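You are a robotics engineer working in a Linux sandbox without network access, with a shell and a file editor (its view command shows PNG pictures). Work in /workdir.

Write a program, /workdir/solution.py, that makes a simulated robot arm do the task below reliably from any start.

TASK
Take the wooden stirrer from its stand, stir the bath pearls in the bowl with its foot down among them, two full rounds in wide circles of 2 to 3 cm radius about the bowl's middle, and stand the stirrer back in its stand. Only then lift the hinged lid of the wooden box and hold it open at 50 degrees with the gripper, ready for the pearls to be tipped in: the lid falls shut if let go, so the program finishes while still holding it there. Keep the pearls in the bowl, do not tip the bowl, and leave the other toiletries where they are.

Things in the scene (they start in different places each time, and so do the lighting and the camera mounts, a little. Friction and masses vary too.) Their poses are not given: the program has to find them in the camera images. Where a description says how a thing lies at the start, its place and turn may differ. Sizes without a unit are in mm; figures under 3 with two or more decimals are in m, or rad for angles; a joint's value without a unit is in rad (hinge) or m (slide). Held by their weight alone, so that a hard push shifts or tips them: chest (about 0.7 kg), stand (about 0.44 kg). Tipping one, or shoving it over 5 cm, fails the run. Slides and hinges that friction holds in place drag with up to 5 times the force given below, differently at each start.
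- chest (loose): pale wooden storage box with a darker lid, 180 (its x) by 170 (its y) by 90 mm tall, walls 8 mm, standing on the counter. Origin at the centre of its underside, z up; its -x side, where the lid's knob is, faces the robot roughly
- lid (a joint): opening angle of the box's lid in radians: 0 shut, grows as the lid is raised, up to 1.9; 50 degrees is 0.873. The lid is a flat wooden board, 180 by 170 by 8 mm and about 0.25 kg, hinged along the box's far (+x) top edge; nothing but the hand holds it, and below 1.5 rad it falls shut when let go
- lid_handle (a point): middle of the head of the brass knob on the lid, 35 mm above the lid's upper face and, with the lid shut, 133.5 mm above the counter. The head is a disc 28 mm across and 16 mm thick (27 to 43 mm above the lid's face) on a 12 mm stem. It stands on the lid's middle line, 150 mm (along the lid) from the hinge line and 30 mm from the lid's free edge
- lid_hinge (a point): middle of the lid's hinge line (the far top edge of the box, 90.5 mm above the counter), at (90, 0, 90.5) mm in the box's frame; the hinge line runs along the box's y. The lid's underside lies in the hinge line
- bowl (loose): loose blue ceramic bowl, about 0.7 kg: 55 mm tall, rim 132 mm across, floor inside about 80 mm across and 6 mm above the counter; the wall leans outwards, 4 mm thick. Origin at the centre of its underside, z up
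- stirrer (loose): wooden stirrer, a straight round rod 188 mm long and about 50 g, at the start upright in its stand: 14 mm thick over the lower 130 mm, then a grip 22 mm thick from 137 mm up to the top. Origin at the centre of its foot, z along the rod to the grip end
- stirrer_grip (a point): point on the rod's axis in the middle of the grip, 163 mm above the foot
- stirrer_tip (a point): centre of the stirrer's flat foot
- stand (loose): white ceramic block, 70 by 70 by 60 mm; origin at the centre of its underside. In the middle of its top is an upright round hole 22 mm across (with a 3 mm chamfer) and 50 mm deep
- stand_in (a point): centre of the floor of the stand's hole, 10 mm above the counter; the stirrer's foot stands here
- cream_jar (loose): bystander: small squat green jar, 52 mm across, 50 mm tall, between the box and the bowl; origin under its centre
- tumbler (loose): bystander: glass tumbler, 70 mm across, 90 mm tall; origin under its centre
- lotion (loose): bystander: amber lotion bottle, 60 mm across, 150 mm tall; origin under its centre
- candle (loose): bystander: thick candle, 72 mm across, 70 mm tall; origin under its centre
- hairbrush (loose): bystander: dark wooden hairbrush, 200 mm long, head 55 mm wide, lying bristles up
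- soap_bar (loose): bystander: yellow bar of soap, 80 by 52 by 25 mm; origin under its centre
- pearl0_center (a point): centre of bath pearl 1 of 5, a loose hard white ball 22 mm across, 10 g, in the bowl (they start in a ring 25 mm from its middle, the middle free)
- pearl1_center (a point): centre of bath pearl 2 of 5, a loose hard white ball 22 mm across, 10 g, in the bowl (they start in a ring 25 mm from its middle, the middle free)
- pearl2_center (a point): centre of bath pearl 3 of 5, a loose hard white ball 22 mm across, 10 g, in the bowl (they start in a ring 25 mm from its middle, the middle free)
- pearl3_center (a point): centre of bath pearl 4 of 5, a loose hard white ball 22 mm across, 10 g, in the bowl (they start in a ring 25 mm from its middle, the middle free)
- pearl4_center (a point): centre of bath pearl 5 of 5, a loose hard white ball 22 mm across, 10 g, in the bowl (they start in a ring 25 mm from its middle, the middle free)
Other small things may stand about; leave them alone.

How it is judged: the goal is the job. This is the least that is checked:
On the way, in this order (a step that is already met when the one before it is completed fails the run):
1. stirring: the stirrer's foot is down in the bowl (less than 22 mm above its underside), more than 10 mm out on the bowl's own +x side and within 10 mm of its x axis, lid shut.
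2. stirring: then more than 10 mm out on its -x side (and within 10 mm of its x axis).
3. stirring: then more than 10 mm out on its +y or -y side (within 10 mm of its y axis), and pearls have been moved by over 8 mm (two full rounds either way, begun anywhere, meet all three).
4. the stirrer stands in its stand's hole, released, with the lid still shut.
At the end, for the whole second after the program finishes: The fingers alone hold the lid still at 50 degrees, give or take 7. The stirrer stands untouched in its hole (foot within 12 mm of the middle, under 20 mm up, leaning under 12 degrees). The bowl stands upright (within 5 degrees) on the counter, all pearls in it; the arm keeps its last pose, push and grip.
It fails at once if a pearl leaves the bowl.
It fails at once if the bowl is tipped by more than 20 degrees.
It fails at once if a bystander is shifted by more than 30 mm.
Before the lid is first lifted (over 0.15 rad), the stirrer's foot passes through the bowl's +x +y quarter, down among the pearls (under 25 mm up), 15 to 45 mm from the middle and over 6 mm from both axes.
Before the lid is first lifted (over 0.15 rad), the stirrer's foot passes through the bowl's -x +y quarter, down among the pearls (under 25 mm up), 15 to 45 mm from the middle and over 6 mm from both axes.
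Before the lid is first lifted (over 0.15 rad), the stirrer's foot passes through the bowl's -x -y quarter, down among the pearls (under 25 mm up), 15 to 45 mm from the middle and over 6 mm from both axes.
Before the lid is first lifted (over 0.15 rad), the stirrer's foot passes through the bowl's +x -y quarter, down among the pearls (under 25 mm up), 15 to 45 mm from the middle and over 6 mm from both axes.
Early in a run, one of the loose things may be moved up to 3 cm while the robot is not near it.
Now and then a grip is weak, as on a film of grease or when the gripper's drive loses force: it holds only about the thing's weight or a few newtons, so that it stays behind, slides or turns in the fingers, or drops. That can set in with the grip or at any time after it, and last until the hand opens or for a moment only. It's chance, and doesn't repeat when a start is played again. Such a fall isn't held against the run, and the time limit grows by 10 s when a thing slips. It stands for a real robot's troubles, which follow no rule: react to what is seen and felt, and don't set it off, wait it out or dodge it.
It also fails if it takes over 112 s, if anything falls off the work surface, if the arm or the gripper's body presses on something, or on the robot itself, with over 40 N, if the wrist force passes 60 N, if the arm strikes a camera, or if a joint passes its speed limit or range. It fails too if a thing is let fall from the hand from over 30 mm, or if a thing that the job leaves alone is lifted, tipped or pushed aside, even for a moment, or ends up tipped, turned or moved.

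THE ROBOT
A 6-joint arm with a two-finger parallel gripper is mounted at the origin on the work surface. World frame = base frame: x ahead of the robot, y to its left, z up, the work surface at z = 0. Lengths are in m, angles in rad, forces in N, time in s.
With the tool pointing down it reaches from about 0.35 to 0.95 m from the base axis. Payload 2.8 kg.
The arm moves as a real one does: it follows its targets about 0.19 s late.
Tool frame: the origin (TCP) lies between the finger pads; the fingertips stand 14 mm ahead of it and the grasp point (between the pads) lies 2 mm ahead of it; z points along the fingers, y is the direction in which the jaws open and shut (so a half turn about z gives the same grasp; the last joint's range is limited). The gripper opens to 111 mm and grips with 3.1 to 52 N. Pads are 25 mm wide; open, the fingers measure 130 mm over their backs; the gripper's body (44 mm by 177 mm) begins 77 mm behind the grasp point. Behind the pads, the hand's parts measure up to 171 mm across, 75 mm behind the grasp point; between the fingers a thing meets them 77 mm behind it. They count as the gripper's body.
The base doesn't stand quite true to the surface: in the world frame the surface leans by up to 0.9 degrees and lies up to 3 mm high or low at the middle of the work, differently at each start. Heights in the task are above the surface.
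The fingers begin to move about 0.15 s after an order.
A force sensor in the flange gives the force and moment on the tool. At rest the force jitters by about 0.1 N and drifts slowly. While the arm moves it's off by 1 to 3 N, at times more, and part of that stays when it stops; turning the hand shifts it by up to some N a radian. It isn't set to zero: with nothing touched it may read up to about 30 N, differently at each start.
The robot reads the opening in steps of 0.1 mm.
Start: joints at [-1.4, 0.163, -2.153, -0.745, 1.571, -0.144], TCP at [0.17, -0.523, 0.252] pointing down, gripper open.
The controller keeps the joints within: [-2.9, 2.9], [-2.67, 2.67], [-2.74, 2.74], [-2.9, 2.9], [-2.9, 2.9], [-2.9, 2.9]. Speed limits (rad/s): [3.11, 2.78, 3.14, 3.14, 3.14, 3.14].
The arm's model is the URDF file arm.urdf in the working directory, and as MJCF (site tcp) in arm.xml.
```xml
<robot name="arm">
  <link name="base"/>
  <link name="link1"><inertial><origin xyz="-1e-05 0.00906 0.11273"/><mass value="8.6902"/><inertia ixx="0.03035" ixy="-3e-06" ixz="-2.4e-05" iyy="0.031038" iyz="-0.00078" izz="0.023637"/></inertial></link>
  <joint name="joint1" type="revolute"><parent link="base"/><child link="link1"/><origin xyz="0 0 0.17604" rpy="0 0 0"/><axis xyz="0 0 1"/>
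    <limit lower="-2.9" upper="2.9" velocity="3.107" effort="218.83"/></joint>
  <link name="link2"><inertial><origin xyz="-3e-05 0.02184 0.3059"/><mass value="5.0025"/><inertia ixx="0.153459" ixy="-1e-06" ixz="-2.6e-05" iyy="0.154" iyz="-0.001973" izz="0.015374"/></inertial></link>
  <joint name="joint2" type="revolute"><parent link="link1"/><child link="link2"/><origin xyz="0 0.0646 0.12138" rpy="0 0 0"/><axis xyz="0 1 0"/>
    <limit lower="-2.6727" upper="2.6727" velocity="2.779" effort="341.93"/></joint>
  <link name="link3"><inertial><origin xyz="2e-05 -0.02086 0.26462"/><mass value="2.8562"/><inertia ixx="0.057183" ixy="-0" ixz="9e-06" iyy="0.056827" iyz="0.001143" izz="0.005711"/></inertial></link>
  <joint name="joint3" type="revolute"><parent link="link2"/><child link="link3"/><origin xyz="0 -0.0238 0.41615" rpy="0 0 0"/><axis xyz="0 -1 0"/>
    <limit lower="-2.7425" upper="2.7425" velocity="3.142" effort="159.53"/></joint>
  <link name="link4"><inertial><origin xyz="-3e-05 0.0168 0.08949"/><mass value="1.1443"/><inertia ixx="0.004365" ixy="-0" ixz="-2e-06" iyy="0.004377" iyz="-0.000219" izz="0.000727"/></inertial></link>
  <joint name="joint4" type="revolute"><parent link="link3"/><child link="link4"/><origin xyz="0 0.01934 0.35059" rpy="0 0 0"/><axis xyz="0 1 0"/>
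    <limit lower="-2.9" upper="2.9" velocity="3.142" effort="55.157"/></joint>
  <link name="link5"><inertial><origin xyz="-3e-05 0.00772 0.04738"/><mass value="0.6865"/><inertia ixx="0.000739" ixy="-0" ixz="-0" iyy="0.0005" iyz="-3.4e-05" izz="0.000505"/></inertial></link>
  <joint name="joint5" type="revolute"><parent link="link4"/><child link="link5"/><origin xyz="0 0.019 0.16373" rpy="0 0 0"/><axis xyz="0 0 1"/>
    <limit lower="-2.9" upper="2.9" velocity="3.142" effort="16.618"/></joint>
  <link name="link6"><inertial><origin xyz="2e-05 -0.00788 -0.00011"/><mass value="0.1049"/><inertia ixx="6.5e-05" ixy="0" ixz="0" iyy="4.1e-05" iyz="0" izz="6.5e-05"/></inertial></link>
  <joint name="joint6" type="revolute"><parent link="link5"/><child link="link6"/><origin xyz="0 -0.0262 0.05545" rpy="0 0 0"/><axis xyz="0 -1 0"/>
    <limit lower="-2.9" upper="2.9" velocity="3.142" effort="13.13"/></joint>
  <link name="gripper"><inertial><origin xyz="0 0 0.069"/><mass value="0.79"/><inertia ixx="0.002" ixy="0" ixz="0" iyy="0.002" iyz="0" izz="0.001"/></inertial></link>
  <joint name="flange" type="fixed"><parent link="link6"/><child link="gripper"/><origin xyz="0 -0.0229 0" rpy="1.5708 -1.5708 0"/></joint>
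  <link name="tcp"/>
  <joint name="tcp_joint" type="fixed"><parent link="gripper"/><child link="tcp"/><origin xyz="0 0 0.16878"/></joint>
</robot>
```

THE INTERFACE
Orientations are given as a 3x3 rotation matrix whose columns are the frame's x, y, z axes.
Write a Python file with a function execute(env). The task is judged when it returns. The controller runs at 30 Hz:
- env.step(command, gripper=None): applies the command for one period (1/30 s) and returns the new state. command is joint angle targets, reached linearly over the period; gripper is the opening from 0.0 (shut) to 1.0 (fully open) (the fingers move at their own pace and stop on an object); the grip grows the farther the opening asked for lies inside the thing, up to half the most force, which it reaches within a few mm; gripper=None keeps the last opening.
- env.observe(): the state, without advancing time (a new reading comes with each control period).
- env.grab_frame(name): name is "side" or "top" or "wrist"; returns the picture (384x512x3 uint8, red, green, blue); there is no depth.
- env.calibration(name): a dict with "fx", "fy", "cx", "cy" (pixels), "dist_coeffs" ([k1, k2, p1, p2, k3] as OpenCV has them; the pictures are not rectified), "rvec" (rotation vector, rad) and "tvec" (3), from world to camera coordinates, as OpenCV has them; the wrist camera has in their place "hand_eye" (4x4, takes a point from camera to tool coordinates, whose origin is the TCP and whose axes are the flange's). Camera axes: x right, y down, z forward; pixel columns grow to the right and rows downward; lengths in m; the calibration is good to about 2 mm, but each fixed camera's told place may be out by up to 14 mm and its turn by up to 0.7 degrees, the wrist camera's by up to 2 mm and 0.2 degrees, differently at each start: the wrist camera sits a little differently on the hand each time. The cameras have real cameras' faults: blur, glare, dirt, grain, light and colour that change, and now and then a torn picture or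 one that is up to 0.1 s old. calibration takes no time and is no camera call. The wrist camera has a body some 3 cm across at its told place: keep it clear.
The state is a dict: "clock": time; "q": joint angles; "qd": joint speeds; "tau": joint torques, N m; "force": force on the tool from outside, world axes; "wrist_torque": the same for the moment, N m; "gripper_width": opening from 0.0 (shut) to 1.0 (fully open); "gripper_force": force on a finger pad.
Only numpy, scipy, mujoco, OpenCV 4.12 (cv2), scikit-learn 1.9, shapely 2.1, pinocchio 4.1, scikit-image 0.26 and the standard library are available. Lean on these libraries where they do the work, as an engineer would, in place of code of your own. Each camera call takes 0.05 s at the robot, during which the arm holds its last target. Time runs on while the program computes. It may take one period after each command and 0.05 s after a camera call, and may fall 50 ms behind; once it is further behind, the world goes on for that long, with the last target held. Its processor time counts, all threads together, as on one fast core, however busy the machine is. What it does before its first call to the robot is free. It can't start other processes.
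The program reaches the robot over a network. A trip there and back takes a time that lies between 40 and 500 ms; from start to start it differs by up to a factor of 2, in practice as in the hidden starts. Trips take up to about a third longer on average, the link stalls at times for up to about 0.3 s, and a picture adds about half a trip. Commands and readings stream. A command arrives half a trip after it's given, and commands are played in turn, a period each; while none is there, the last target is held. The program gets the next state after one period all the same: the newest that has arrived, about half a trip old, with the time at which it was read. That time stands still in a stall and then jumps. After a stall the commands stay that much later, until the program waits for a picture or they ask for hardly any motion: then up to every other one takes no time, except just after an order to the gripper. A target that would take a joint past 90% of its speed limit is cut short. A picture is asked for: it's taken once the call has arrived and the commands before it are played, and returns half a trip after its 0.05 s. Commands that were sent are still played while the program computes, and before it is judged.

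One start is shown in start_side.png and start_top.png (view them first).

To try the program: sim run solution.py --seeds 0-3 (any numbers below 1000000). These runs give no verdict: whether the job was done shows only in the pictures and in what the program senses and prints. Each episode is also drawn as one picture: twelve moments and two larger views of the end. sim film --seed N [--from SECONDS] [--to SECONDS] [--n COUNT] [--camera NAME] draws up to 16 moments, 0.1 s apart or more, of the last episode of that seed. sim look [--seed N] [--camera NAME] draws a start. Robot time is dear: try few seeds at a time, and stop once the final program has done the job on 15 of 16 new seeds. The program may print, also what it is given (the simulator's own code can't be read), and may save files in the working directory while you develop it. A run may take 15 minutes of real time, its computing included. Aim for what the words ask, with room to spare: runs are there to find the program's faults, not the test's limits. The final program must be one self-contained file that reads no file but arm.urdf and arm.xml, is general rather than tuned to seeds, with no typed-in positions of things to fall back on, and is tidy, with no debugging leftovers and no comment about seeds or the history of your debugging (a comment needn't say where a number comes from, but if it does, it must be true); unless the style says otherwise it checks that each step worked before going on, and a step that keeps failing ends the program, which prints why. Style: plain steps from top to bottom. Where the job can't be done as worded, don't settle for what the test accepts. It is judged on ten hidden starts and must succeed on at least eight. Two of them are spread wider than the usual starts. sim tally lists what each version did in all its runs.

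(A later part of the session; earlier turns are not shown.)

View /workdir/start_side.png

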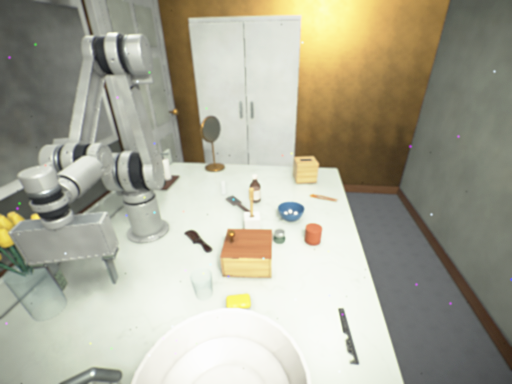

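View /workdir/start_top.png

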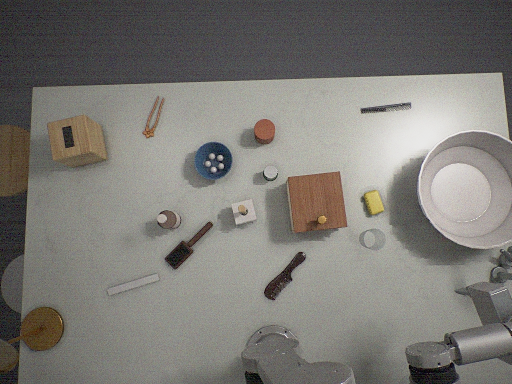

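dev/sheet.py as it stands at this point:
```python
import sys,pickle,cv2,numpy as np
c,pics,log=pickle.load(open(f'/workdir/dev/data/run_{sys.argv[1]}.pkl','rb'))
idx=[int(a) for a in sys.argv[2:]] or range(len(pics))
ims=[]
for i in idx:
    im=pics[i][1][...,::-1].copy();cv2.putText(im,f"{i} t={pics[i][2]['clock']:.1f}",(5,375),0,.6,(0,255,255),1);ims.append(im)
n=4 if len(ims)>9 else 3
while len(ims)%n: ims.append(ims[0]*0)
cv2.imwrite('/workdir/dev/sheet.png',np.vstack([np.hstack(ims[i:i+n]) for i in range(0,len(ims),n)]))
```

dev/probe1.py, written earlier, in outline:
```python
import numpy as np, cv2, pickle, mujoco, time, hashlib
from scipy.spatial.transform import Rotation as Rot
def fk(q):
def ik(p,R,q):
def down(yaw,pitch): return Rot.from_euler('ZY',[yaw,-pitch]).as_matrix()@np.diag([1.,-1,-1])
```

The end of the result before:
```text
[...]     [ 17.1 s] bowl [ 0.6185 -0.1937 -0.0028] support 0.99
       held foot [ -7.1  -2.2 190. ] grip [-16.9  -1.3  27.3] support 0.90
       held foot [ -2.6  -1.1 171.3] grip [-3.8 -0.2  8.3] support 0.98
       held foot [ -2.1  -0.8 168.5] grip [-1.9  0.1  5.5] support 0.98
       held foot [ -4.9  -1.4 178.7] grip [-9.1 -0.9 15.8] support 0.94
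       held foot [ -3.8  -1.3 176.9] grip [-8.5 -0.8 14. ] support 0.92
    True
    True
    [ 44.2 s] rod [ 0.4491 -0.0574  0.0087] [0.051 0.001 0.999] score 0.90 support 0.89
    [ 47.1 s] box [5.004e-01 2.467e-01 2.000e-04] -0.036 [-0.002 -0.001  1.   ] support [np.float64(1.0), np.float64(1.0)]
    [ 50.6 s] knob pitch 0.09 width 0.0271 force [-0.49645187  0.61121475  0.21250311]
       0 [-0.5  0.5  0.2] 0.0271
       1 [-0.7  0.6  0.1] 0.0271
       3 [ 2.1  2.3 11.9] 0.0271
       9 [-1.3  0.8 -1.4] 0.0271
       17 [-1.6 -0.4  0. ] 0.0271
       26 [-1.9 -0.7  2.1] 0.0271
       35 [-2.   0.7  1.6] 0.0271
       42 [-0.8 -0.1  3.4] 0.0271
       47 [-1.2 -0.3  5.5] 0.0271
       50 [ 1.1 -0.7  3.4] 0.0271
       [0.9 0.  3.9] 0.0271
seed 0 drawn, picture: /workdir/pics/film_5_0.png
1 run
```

```bash
cd /workdir; python3 dev/sheet.py 5cf0 3 4 5 6 7 8 9 10 11 12 13 15 16 17 18 19
```

View /workdir/dev/sheet.png

View /workdir/pics/film_5_0.png

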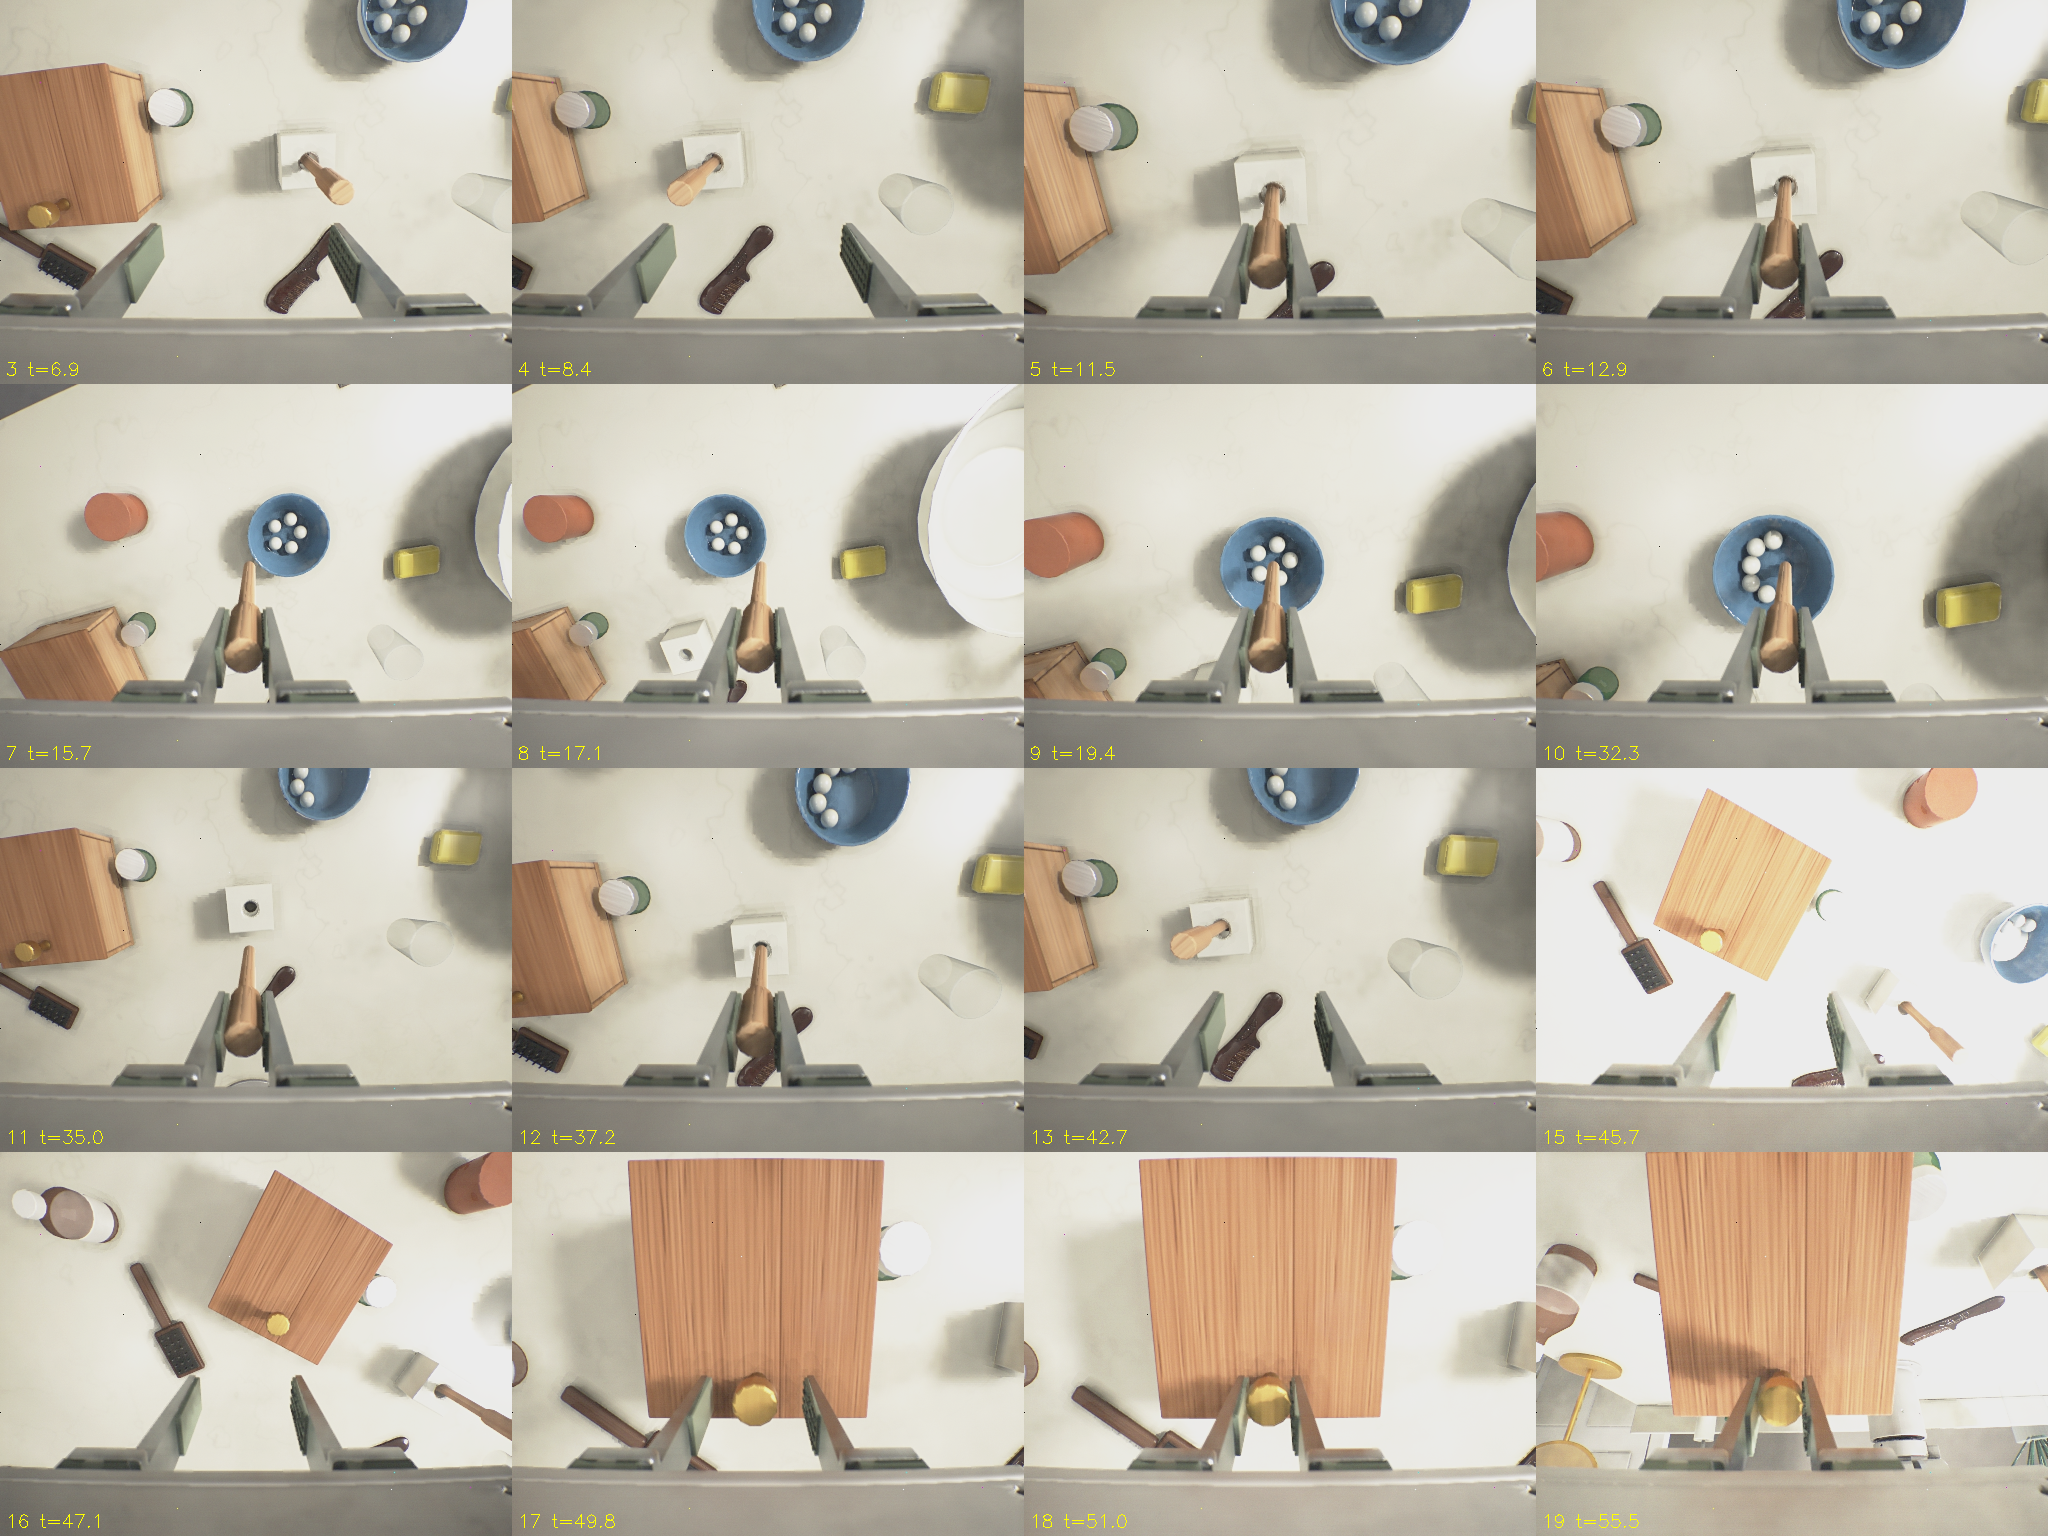

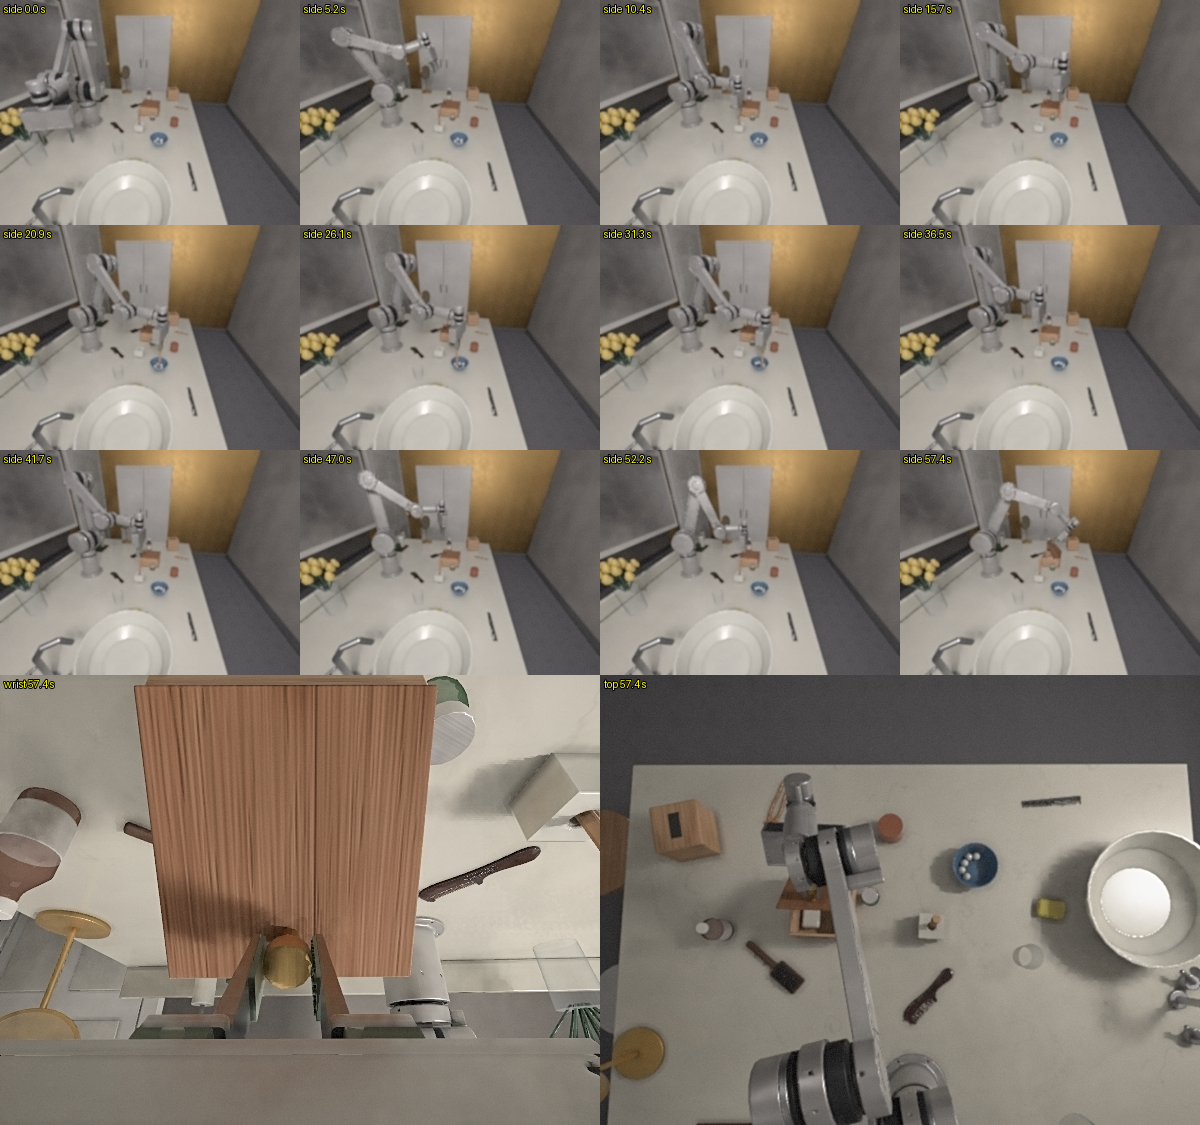

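```bash
cd /workdir; cat > dev/trace.py <<'E'
import sys,pickle;sys.path[:0]=['/workdir','/workdir/dev']
import numpy as np
from probe1 import fk
np.set_printoptions(precision=1,suppress=True,linewidth=200)
c,pics,log=pickle.load(open(f'/workdir/dev/data/run_{sys.argv[1]}.pkl','rb'))
a,b,n=float(sys.argv[2]),float(sys.argv[3]),int(sys.argv[4])
L=[l for l in log if a<=l[2]['clock']<=b];f0=L[0][2]['force'];t0=L[0][2]['wrist_torque']
for q,g,s in L[::n]: print(f"{s['clock']:.2f}",1000*fk(q)[0],1000*fk(s['q'])[0],s['force']-f0,f"{g:.2f} {111*s['gripper_width']:.1f} {s['gripper_force']:.1f}")
E
python3 dev/trace.py 5cf0 19.4 32.5 4; echo;  python3 dev/trace.py 5cf0 10 11.5 2; echo; python3 dev/trace.py 5cf0 51 53.5 2
```

```text
19.42 [ 635.5 -201.3  226.4] [ 635.8 -201.2  227.3] [0. 0. 0.] 0.00 21.3 26.0
19.55 [ 635.3 -201.2  225.7] [ 635.6 -201.1  226.3] [ 0.2  0.1 -0.1] 0.00 21.3 26.0
19.68 [ 634.6 -200.9  223.3] [ 635.5 -201.1  226.2] [0.2 0.4 0.3] 0.00 21.3 26.0
19.82 [ 633.4 -200.4  219.1] [ 635.6 -201.1  226.1] [-0.  -0.1  0.5] 0.00 21.3 26.0
19.95 [ 631.6 -199.7  213.2] [ 635.1 -200.9  224.6] [-0.3 -0.5  0.5] 0.00 21.3 26.0
20.08 [ 629.5 -198.9  206.2] [ 633.9 -200.4  220.6] [-0.   0.3 -0.6] 0.00 21.3 26.0
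20.22 [ 627.4 -198.   198.9] [ 632.4 -199.7  215.3] [-0.7 -0.4  0.2] 0.00 21.3 26.0
20.35 [ 625.4 -197.2  192.2] [ 630.4 -198.8  208.9] [-0.4 -0.3 -0.2] 0.00 21.3 26.0
20.48 [ 623.7 -196.6  186.6] [ 628.5 -197.5  201.7] [-0.2 -0.2  0. ] 0.00 21.3 26.0
20.62 [ 622.6 -196.1  182.9] [ 626.6 -196.2  194.7] [ 0.5 -0.  -0.6] 0.00 21.3 26.0
20.75 [ 622.1 -195.9  181. ] [ 624.9 -195.2  188.7] [-0.8 -0.1 -0.4] 0.00 21.3 26.0
20.88 [ 621.9 -195.8  180.5] [ 623.7 -194.5  184.3] [-0.2 -0.2 -0.5] 0.00 21.3 26.0
21.02 [ 621.9 -195.8  180.5] [ 622.8 -194.6  181.8] [-0.2  0.3 -0.2] 0.00 21.3 26.0
21.15 [ 621.9 -195.8  180.5] [ 622.2 -195.5  180.9] [ 0.2  0.2 -0.2] 0.00 21.3 26.0
21.28 [ 621.9 -195.8  180.5] [ 622.1 -195.8  180.8] [-0.1  0.5  0. ] 0.00 21.3 26.0
21.42 [ 621.9 -195.8  180.5] [ 622.  -195.9  180.7] [-0.1  0.5  0.1] 0.00 21.3 26.0
21.55 [ 622.1 -195.8  180.5] [ 622.  -195.9  180.6] [-0.3  0.6 -0.2] 0.00 21.3 26.0
21.68 [ 622.4 -195.5  180.5] [ 622.  -195.9  180.5] [ 0.1  0.5 -0.5] 0.00 21.3 26.0
21.82 [ 622.8 -194.7  180.5] [ 621.9 -195.9  180.5] [ 0.2  0.5 -0.2] 0.00 21.3 26.0
21.95 [ 623.  -193.3  180.5] [ 621.9 -195.8  180.3] [-0.   0.4 -0.2] 0.00 21.3 26.0
22.08 [ 622.5 -191.4  180.5] [ 621.9 -195.8  180. ] [-0.   0.3 -0. ] 0.00 21.3 26.0
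22.22 [ 621.  -189.3  180.5] [ 621.9 -195.8  180. ] [ 0.   0.4 -0.2] 0.00 21.3 26.0
22.35 [ 618.4 -187.5  180.5] [ 621.9 -195.8  180. ] [0.2 0.2 0.2] 0.00 21.3 26.0
22.48 [ 614.7 -186.6  180.5] [ 620.6 -192.6  178.1] [-0.5 -0.3 -0. ] 0.00 21.3 26.0
22.62 [ 610.4 -187.2  180.5] [ 618.3 -189.   176.1] [-0.7 -0.2 -0.4] 0.00 21.3 26.0
22.75 [ 606.1 -189.5  180.5] [ 615.7 -187.2  178.2] [ 0.1  0.2 -0.3] 0.00 21.3 26.0
22.88 [ 602.5 -193.5  180.5] [ 612.5 -185.8  180.2] [ 0.4  0.6 -0.4] 0.00 21.3 26.0
23.02 [ 600.5 -199.   180.5] [ 609.1 -184.7  180.5] [-0.4  0.5 -0.2] 0.00 21.3 26.0
23.15 [ 600.4 -205.1  180.5] [ 605.1 -188.8  180.5] [-0.1  0.8 -0.7] 0.00 21.3 26.0
23.28 [ 602.6 -211.2  180.5] [ 602.  -195.5  180.6] [-0.5 -0.1 -0.6] 0.00 21.3 26.0
23.42 [ 606.7 -216.3  180.5] [ 600.  -201.7  180.6] [1.4 1.2 0.4] 0.00 21.3 26.0
23.55 [ 612.4 -219.9  180.5] [ 600.8 -207.7  182.8] [ 0.1  0.6 -0.6] 0.00 21.3 26.0
23.68 [ 619.  -221.7  180.5] [ 605.7 -214.2  184.2] [-1.9  0.3  0.1] 0.00 21.3 26.0
23.82 [ 625.8 -221.6  180.5] [ 610.3 -218.2  181.5] [ 0.5  0.  -0.7] 0.00 21.3 26.0
23.95 [ 632.4 -219.7  180.5] [ 616.2 -221.2  180.4] [ 0.1  0.3 -0.6] 0.00 21.3 26.0
24.08 [ 638.2 -216.1  180.5] [ 621.9 -224.   180.3] [-1.2  1.  -0.5] 0.00 21.3 26.0
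24.22 [ 642.9 -211.2  180.5] [ 628.3 -224.2  180.5] [-0.2  0.4  0.4] 0.00 21.3 26.0
24.35 [ 646.2 -205.2  180.5] [ 635.  -219.5  180.4] [-0.9  0.3  0.8] 0.00 21.3 26.0
24.48 [ 647.8 -198.6  180.5] [ 640.6 -213.7  180.4] [-1.4  0.4 -0.3] 0.00 21.3 26.0
24.62 [ 647.6 -191.8  180.5] [ 644.6 -207.7  180.4] [ 0.1  0.4 -0.2] 0.00 21.3 26.0
24.75 [ 645.7 -185.3  180.5] [ 647.  -201.6  180.5] [-2.2 -1.  -0. ] 0.00 21.3 26.0
24.88 [ 642.1 -179.5  180.5] [ 648.8 -195.4  180.5] [-1.2 -0.1  0. ] 0.00 21.3 26.0
25.02 [ 637.2 -174.8  180.5] [ 646.9 -188.4  177.2] [-0.3 -1.  -0.7] 0.00 21.3 26.0
25.15 [ 631.2 -171.5  180.5] [ 643.  -181.8  177.1] [-0.2 -0.5 -0.6] 0.00 21.3 26.0
25.28 [ 624.5 -170.   180.5] [ 639.2 -177.1  179.9] [ 0.4 -1.8  0.5] 0.00 21.3 26.0
25.42 [ 617.7 -170.2  180.5] [ 633.6 -173.4  180.7] [ 0.5 -0.4 -0.1] 0.00 21.3 26.0
25.55 [ 611.2 -172.2  180.5] [ 627.3 -170.7  180.5] [ 0.7 -1.5 -0.4] 0.00 21.3 26.0
25.68 [ 605.4 -175.8  180.5] [ 621.1 -168.2  180.5] [-0.6 -1.   0.1] 0.00 21.3 26.0
25.82 [ 600.8 -180.7  180.5] [ 615.  -167.6  180.5] [-0.2 -0.4 -0.4] 0.00 21.3 26.0
25.95 [ 597.6 -186.8  180.5] [ 608.7 -172.1  180.8] [ 1.4 -0.4  0.7] 0.00 21.3 26.0
26.08 [ 596.  -193.4  180.5] [ 603.4 -178.   180.8] [ 0.6 -0.6  0.8] 0.00 21.3 26.0
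26.22 [ 596.3 -200.2  180.5] [ 599.2 -184.1  180.6] [ 0.1  0.2 -0.9] 0.00 21.3 26.0
26.35 [ 598.3 -206.7  180.5] [ 596.7 -190.5  180.4] [ 0.3 -0.4 -0.6] 0.00 21.3 26.0
26.48 [ 601.9 -212.5  180.5] [ 594.7 -196.6  180.4] [ 0.   0.2 -0. ] 0.00 21.3 26.0
26.62 [ 607.  -217.1  180.5] [ 597.1 -203.6  183.7] [-1.   0.6 -0.2] 0.00 21.3 26.0
26.75 [ 613.  -220.3  180.5] [ 601.  -210.1  183.4] [-0.2 -0.6 -0.7] 0.00 21.3 26.0
26.88 [ 619.6 -221.7  180.5] [ 605.  -215.   181.1] [-1.   0.3 -0.7] 0.00 21.3 26.0
26.92 [ 626.4 -221.5  180.5] [ 606.3 -216.   180.8] [-0.4  0.5 -0.9] 0.00 21.3 26.0
27.15 [ 632.9 -219.4  180.5] [ 616.3 -221.6  180.5] [ 0.2 -0.4 -0.3] 0.00 21.3 26.0
27.28 [ 638.7 -215.7  180.5] [ 618.5 -222.6  179.9] [ 0.1  0.4 -1. ] 0.00 21.3 26.0
27.42 [ 643.3 -210.7  180.5] [ 621.7 -224.2  181.2] [-0.5  0.3  0. ] 0.00 21.3 26.0
27.55 [ 646.4 -204.6  180.5] [ 627.4 -224.2  181. ] [-0.3  0.3 -1. ] 0.00 21.3 26.0
27.68 [ 647.8 -198.   180.5] [ 633.8 -220.   180.1] [-0.6 -0.4 -1.5] 0.00 21.3 26.0
27.82 [ 647.5 -191.2  180.5] [ 639.5 -214.7  180.1] [ 0.1  0.2 -0.5] 0.00 21.3 26.0
27.95 [ 645.4 -184.7  180.5] [ 643.9 -209.   180.4] [-0.5 -1.1 -0. ] 0.00 21.3 26.0
28.08 [ 641.7 -179.   180.5] [ 646.5 -202.7  180.4] [ 0.4 -0.4 -0.2] 0.00 21.3 26.0
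28.22 [ 636.6 -174.4  180.5] [ 648.4 -196.4  180.4] [-1.2 -0.  -0.3] 0.00 21.3 26.0
28.35 [ 630.6 -171.3  180.5] [ 648.  -190.   178.3] [-0.3 -0.2 -0.3] 0.00 21.3 26.0
28.48 [ 623.9 -169.9  180.5] [ 643.7 -183.   176.5] [-0.5 -0.5 -0.7] 0.00 21.3 26.0
28.62 [ 617.1 -170.3  180.5] [ 640.1 -177.8  179.3] [ 0.4  0.1 -0.7] 0.00 21.3 26.0
28.75 [ 610.6 -172.4  180.5] [ 634.9 -173.7  180.5] [-0.6 -0.2  0.1] 0.00 21.3 26.0
28.88 [ 604.9 -176.2  180.5] [ 628.7 -171.   180.5] [-0.7 -0.8 -0.3] 0.00 21.3 26.0
29.02 [ 600.4 -181.3  180.5] [ 622.5 -168.4  180.5] [0.6 0.4 0.1] 0.00 21.3 26.0
29.15 [ 597.4 -187.4  180.5] [ 616.5 -167.   180.6] [ 0.7 -0.3 -0.5] 0.00 21.3 26.0
29.28 [ 596.  -194.   180.5] [ 610.  -170.9  180.6] [-0.8 -0.1 -0.8] 0.00 21.3 26.0
29.42 [ 596.4 -200.8  180.5] [ 604.2 -176.6  180.6] [-0.  -0.1  0.4] 0.00 21.3 26.0
29.55 [ 598.6 -207.3  180.5] [ 599.9 -182.8  180.6] [-0.3  1.1 -0.9] 0.00 21.3 26.0
29.68 [ 602.4 -213.   180.5] [ 597.3 -189.3  180.6] [-0.2  0.5 -1.1] 0.00 21.3 26.0
29.82 [ 607.5 -217.5  180.5] [ 595.3 -195.4  180.6] [-0.2  1.3 -0.5] 0.00 21.3 26.0
29.95 [ 613.6 -220.5  180.5] [ 596.  -202.   182.9] [-0.2  1.  -1.1] 0.00 21.3 26.0
30.08 [ 620.3 -221.8  180.5] [ 600.3 -208.9  184.1] [-0.1  0.2 -0.1] 0.00 21.3 26.0
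30.15 [ 627.1 -221.3  180.5] [ 601.9 -211.6  182.6] [-0.8  0.1 -0. ] 0.00 21.3 26.0
30.35 [ 633.5 -219.1  180.5] [ 609.3 -218.   180.6] [ 0.1  0.2 -1.4] 0.00 21.3 26.0
30.48 [ 639.2 -215.3  180.5] [ 615.4 -221.1  180.6] [-0.3  0.3 -0.3] 0.00 21.3 26.0
30.62 [ 642.9 -209.7  180.5] [ 621.3 -224.1  180.5] [-0.6 -0.2 -0.6] 0.00 21.3 26.0
30.75 [ 643.1 -202.9  180.5] [ 627.4 -224.5  180.4] [-1.4  0.3 -0.3] 0.00 21.3 26.0
30.88 [ 639.5 -196.9  180.5] [ 634.2 -220.1  180.4] [-0.6 -0.3 -0.4] 0.00 21.3 26.0
31.02 [ 633.6 -193.4  180.5] [ 639.7 -214.3  180.3] [-0.3 -0.2 -0.4] 0.00 21.3 26.0
31.15 [ 627.7 -192.9  180.5] [ 642.6 -207.8  180.2] [-0.  -0.1 -0.2] 0.00 21.3 26.0
31.28 [ 623.7 -194.2  180.5] [ 643.5 -202.   179.4] [ 0.7  0.5 -0.6] 0.00 21.3 26.0
31.42 [ 622.1 -195.5  180.5] [ 637.2 -195.9  176. ] [-0.1 -0.4 -0.9] 0.00 21.3 26.0
31.55 [ 621.9 -195.8  180.5] [ 632.  -193.2  179.1] [-0.  -0.2 -0. ] 0.00 21.3 26.0
31.68 [ 621.9 -195.8  180.5] [ 627.7 -191.3  180.9] [ 0.3  0.4 -0.5] 0.00 21.3 26.0
31.82 [ 621.9 -195.8  180.5] [ 625.  -190.7  180.7] [ 0.5  0.4 -0.1] 0.00 21.3 26.0
31.95 [ 621.9 -195.8  180.5] [ 623.1 -193.1  180.3] [-0.4  0.2 -0.6] 0.00 21.3 26.0
32.36 [ 621.9 -195.8  180.5] [ 621.9 -195.8  180.4] [ 0.   0.3 -0.4] 0.00 21.3 26.0
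32.49 [ 621.9 -195.8  184.3] [ 621.9 -195.9  180.5] [ 0.   0.6 -0.4] 0.00 21.3 26.0

10.00 [447.9 -55.6 173.7] [449.5 -56.6 190.2] [0. 0. 0.] 0.54 60.0 0.0
10.07 [447.9 -55.6 173.7] [449.2 -56.5 184.2] [ 0.4 -0.3  0. ] 0.54 60.0 0.0
10.13 [447.9 -55.6 173.7] [449.  -56.4 179.5] [ 1.  -0.5 -0.4] 0.54 60.0 0.0
10.20 [447.9 -55.6 173.7] [448.6 -56.3 176.4] [-0.2 -0.7  0. ] 0.54 60.0 0.0
10.27 [447.9 -55.6 173.7] [448.3 -56.2 174.8] [-0.1 -1.1  0.3] 0.54 60.0 0.0
10.33 [447.9 -55.6 173.7] [448.3 -56.2 174.5] [ 0.4 -1.   0.6] 0.54 60.0 0.0
10.40 [447.9 -55.6 173.7] [448.4 -56.3 174.7] [ 0.1 -0.7  0.9] 0.54 60.0 0.0
10.47 [447.9 -55.6 173.7] [448.4 -56.1 174.8] [ 0.5 -0.5  0.9] 0.00 60.0 0.0
10.53 [447.9 -55.6 173.7] [448.4 -55.8 174.7] [ 0.2 -0.7  0.8] 0.00 60.0 0.0
10.60 [447.9 -55.6 173.7] [448.3 -55.6 174.7] [ 0.4 -0.7  1. ] 0.00 60.0 0.0
10.67 [447.9 -55.6 173.7] [448.3 -55.5 174.7] [ 0.3 -0.8  1. ] 0.00 60.0 0.0
10.73 [447.9 -55.6 173.7] [448.2 -55.5 174.6] [ 0.2 -1.   0.8] 0.00 59.9 0.0
10.80 [447.9 -55.6 173.7] [448.1 -55.5 174.2] [-0.1 -1.   0.9] 0.00 55.0 0.0
10.87 [447.9 -55.6 173.7] [448.  -55.5 173.9] [-0.  -0.8  1. ] 0.00 47.6 0.0
10.93 [447.9 -55.6 173.7] [447.9 -55.4 173.7] [ 0.2 -0.9  0.7] 0.00 39.6 0.0
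11.00 [447.9 -55.6 173.7] [447.9 -55.4 173.7] [ 0.3 -0.6  0.7] 0.00 31.5 0.0
11.07 [447.9 -55.6 173.7] [447.9 -55.4 173.7] [ 0.2 -0.6  0.8] 0.00 23.3 0.0
11.13 [447.9 -55.6 173.7] [447.9 -55.4 173.7] [ 0.2 -1.   0.7] 0.00 21.3 26.0
11.20 [447.9 -55.6 173.7] [447.9 -55.4 173.7] [ 0.2 -0.8  0.8] 0.00 21.3 26.0

51.02 [439.9 248.6 135.6] [440.  248.5 135.5] [0. 0. 0.] 0.00 27.1 26.0
51.08 [440.  248.6 135.6] [440.  248.5 135.5] [-0.  -0.1 -0. ] 0.00 27.1 26.0
51.15 [440.  248.6 135.7] [440.  248.5 135.5] [-0.  -0.2 -0. ] 0.00 27.1 26.0
51.22 [440.  248.6 135.9] [440.  248.5 135.5] [-0.  -0.1  0.2] 0.00 27.1 26.0
51.28 [440.1 248.6 136.3] [440.  248.5 135.5] [-0.  -0.1 -0. ] 0.00 27.1 26.0
51.35 [440.3 248.6 136.7] [440.  248.5 135.5] [ 0.  -0.1 -0. ] 0.00 27.1 26.0
51.42 [440.5 248.6 137.3] [440.  248.5 135.5] [-0.1 -0.1  0.2] 0.00 27.1 26.0
51.48 [440.7 248.6 138.1] [440.  248.5 135.5] [-0.1  0.  -0.1] 0.00 27.1 26.0
51.55 [441.  248.6 139.1] [440.  248.5 135.5] [2.5 1.2 6.5] 0.00 27.1 26.0
51.62 [441.4 248.6 140.2] [439.8 248.3 135.3] [ 4.1  2.9 19.4] 0.00 27.1 26.0
51.68 [441.8 248.6 141.6] [439.6 248.1 135.3] [ 3.   2.7 17.9] 0.00 27.1 26.0
51.75 [442.4 248.5 143.1] [439.3 247.8 135.4] [ 2.7  1.5 13.8] 0.00 27.1 26.0
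51.82 [443.  248.5 144.9] [438.9 247.4 135.5] [2.7 0.8 9.6] 0.00 27.1 26.0
51.88 [443.7 248.5 146.9] [438.4 247.1 135.5] [1.4 0.8 4.6] 0.00 27.1 26.0
51.95 [444.6 248.4 149. ] [437.9 246.7 135.6] [ 0.8  0.2 -1.1] 0.00 27.1 26.0
52.02 [445.5 248.4 151.3] [437.6 246.4 136.1] [ 0.9 -0.4 -1.5] 0.00 27.1 26.0
52.08 [446.6 248.4 153.8] [438.  246.4 137.3] [-1.2  0.2 -1.2] 0.00 27.1 26.0
52.15 [447.8 248.3 156.5] [438.5 246.4 138.9] [-1.  -0.3 -0.8] 0.00 27.1 26.0
52.22 [449.1 248.3 159.3] [439.3 246.4 140.8] [-0.7 -0.1 -0.8] 0.00 27.1 26.0
52.28 [450.6 248.2 162.2] [440.2 246.4 143. ] [-1.  -0.7 -0.8] 0.00 27.1 26.0
52.35 [452.2 248.2 165.3] [441.3 246.4 145.3] [-1.4 -0.5 -1.2] 0.00 27.1 26.0
52.42 [453.9 248.1 168.4] [442.5 246.4 147.7] [-1.4 -1.2  0.4] 0.00 27.1 26.0
52.48 [455.8 248.  171.7] [443.8 246.4 150.3] [-0.8 -1.2  0.1] 0.00 27.1 26.0
52.55 [457.9 247.9 175. ] [445.2 246.4 153.1] [-0.3 -1.2 -0.1] 0.00 27.1 26.0
52.62 [460.1 247.9 178.3] [446.8 246.4 156. ] [-0.9 -0.4  0.3] 0.00 27.1 26.0
52.68 [462.4 247.8 181.7] [448.5 246.4 159.1] [-0.9 -0.7 -0.1] 0.00 27.1 26.0
52.75 [464.8 247.7 185.1] [450.4 246.3 162.2] [-1.1  0.   0. ] 0.00 27.1 26.0
52.82 [467.4 247.6 188.4] [452.4 246.3 165.4] [-0.6 -0.8  0.8] 0.00 27.1 26.0
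52.88 [470.1 247.5 191.7] [454.5 246.3 168.7] [-0.4 -0.8  1.7] 0.00 27.1 26.0
52.95 [472.9 247.4 194.9] [456.8 246.3 172. ] [-0.5 -1.2  1.1] 0.00 27.1 26.0
53.02 [475.7 247.3 198.1] [459.2 246.2 175.4] [-1.  -0.6  1.1] 0.00 27.1 26.0
53.08 [478.7 247.2 201.1] [462.  246.1 179.6] [-0.4 -0.8  1.1] 0.00 27.1 26.0
53.15 [481.7 247.  204.1] [465.1 246.1 184.8] [ 0.6 -0.4  0.6] 0.00 27.1 26.0
53.22 [484.7 246.9 206.9] [468.3 246.1 189.7] [ 2.1 -1.5  0.4] 0.00 27.1 26.0
53.28 [487.8 246.8 209.6] [471.2 246.  193.4] [-1.  -2.4  1.6] 0.00 27.1 26.0
53.35 [490.8 246.7 212.2] [473.9 246.  196.4] [-1.1 -0.   1.3] 0.00 27.1 26.0
53.42 [493.8 246.6 214.7] [476.8 246.  199.3] [-1.1 -0.1  2.7] 0.00 27.1 26.0
53.48 [496.8 246.5 216.9] [479.8 245.9 202.1] [-1.3 -1.3  2.9] 0.00 27.1 26.0
```

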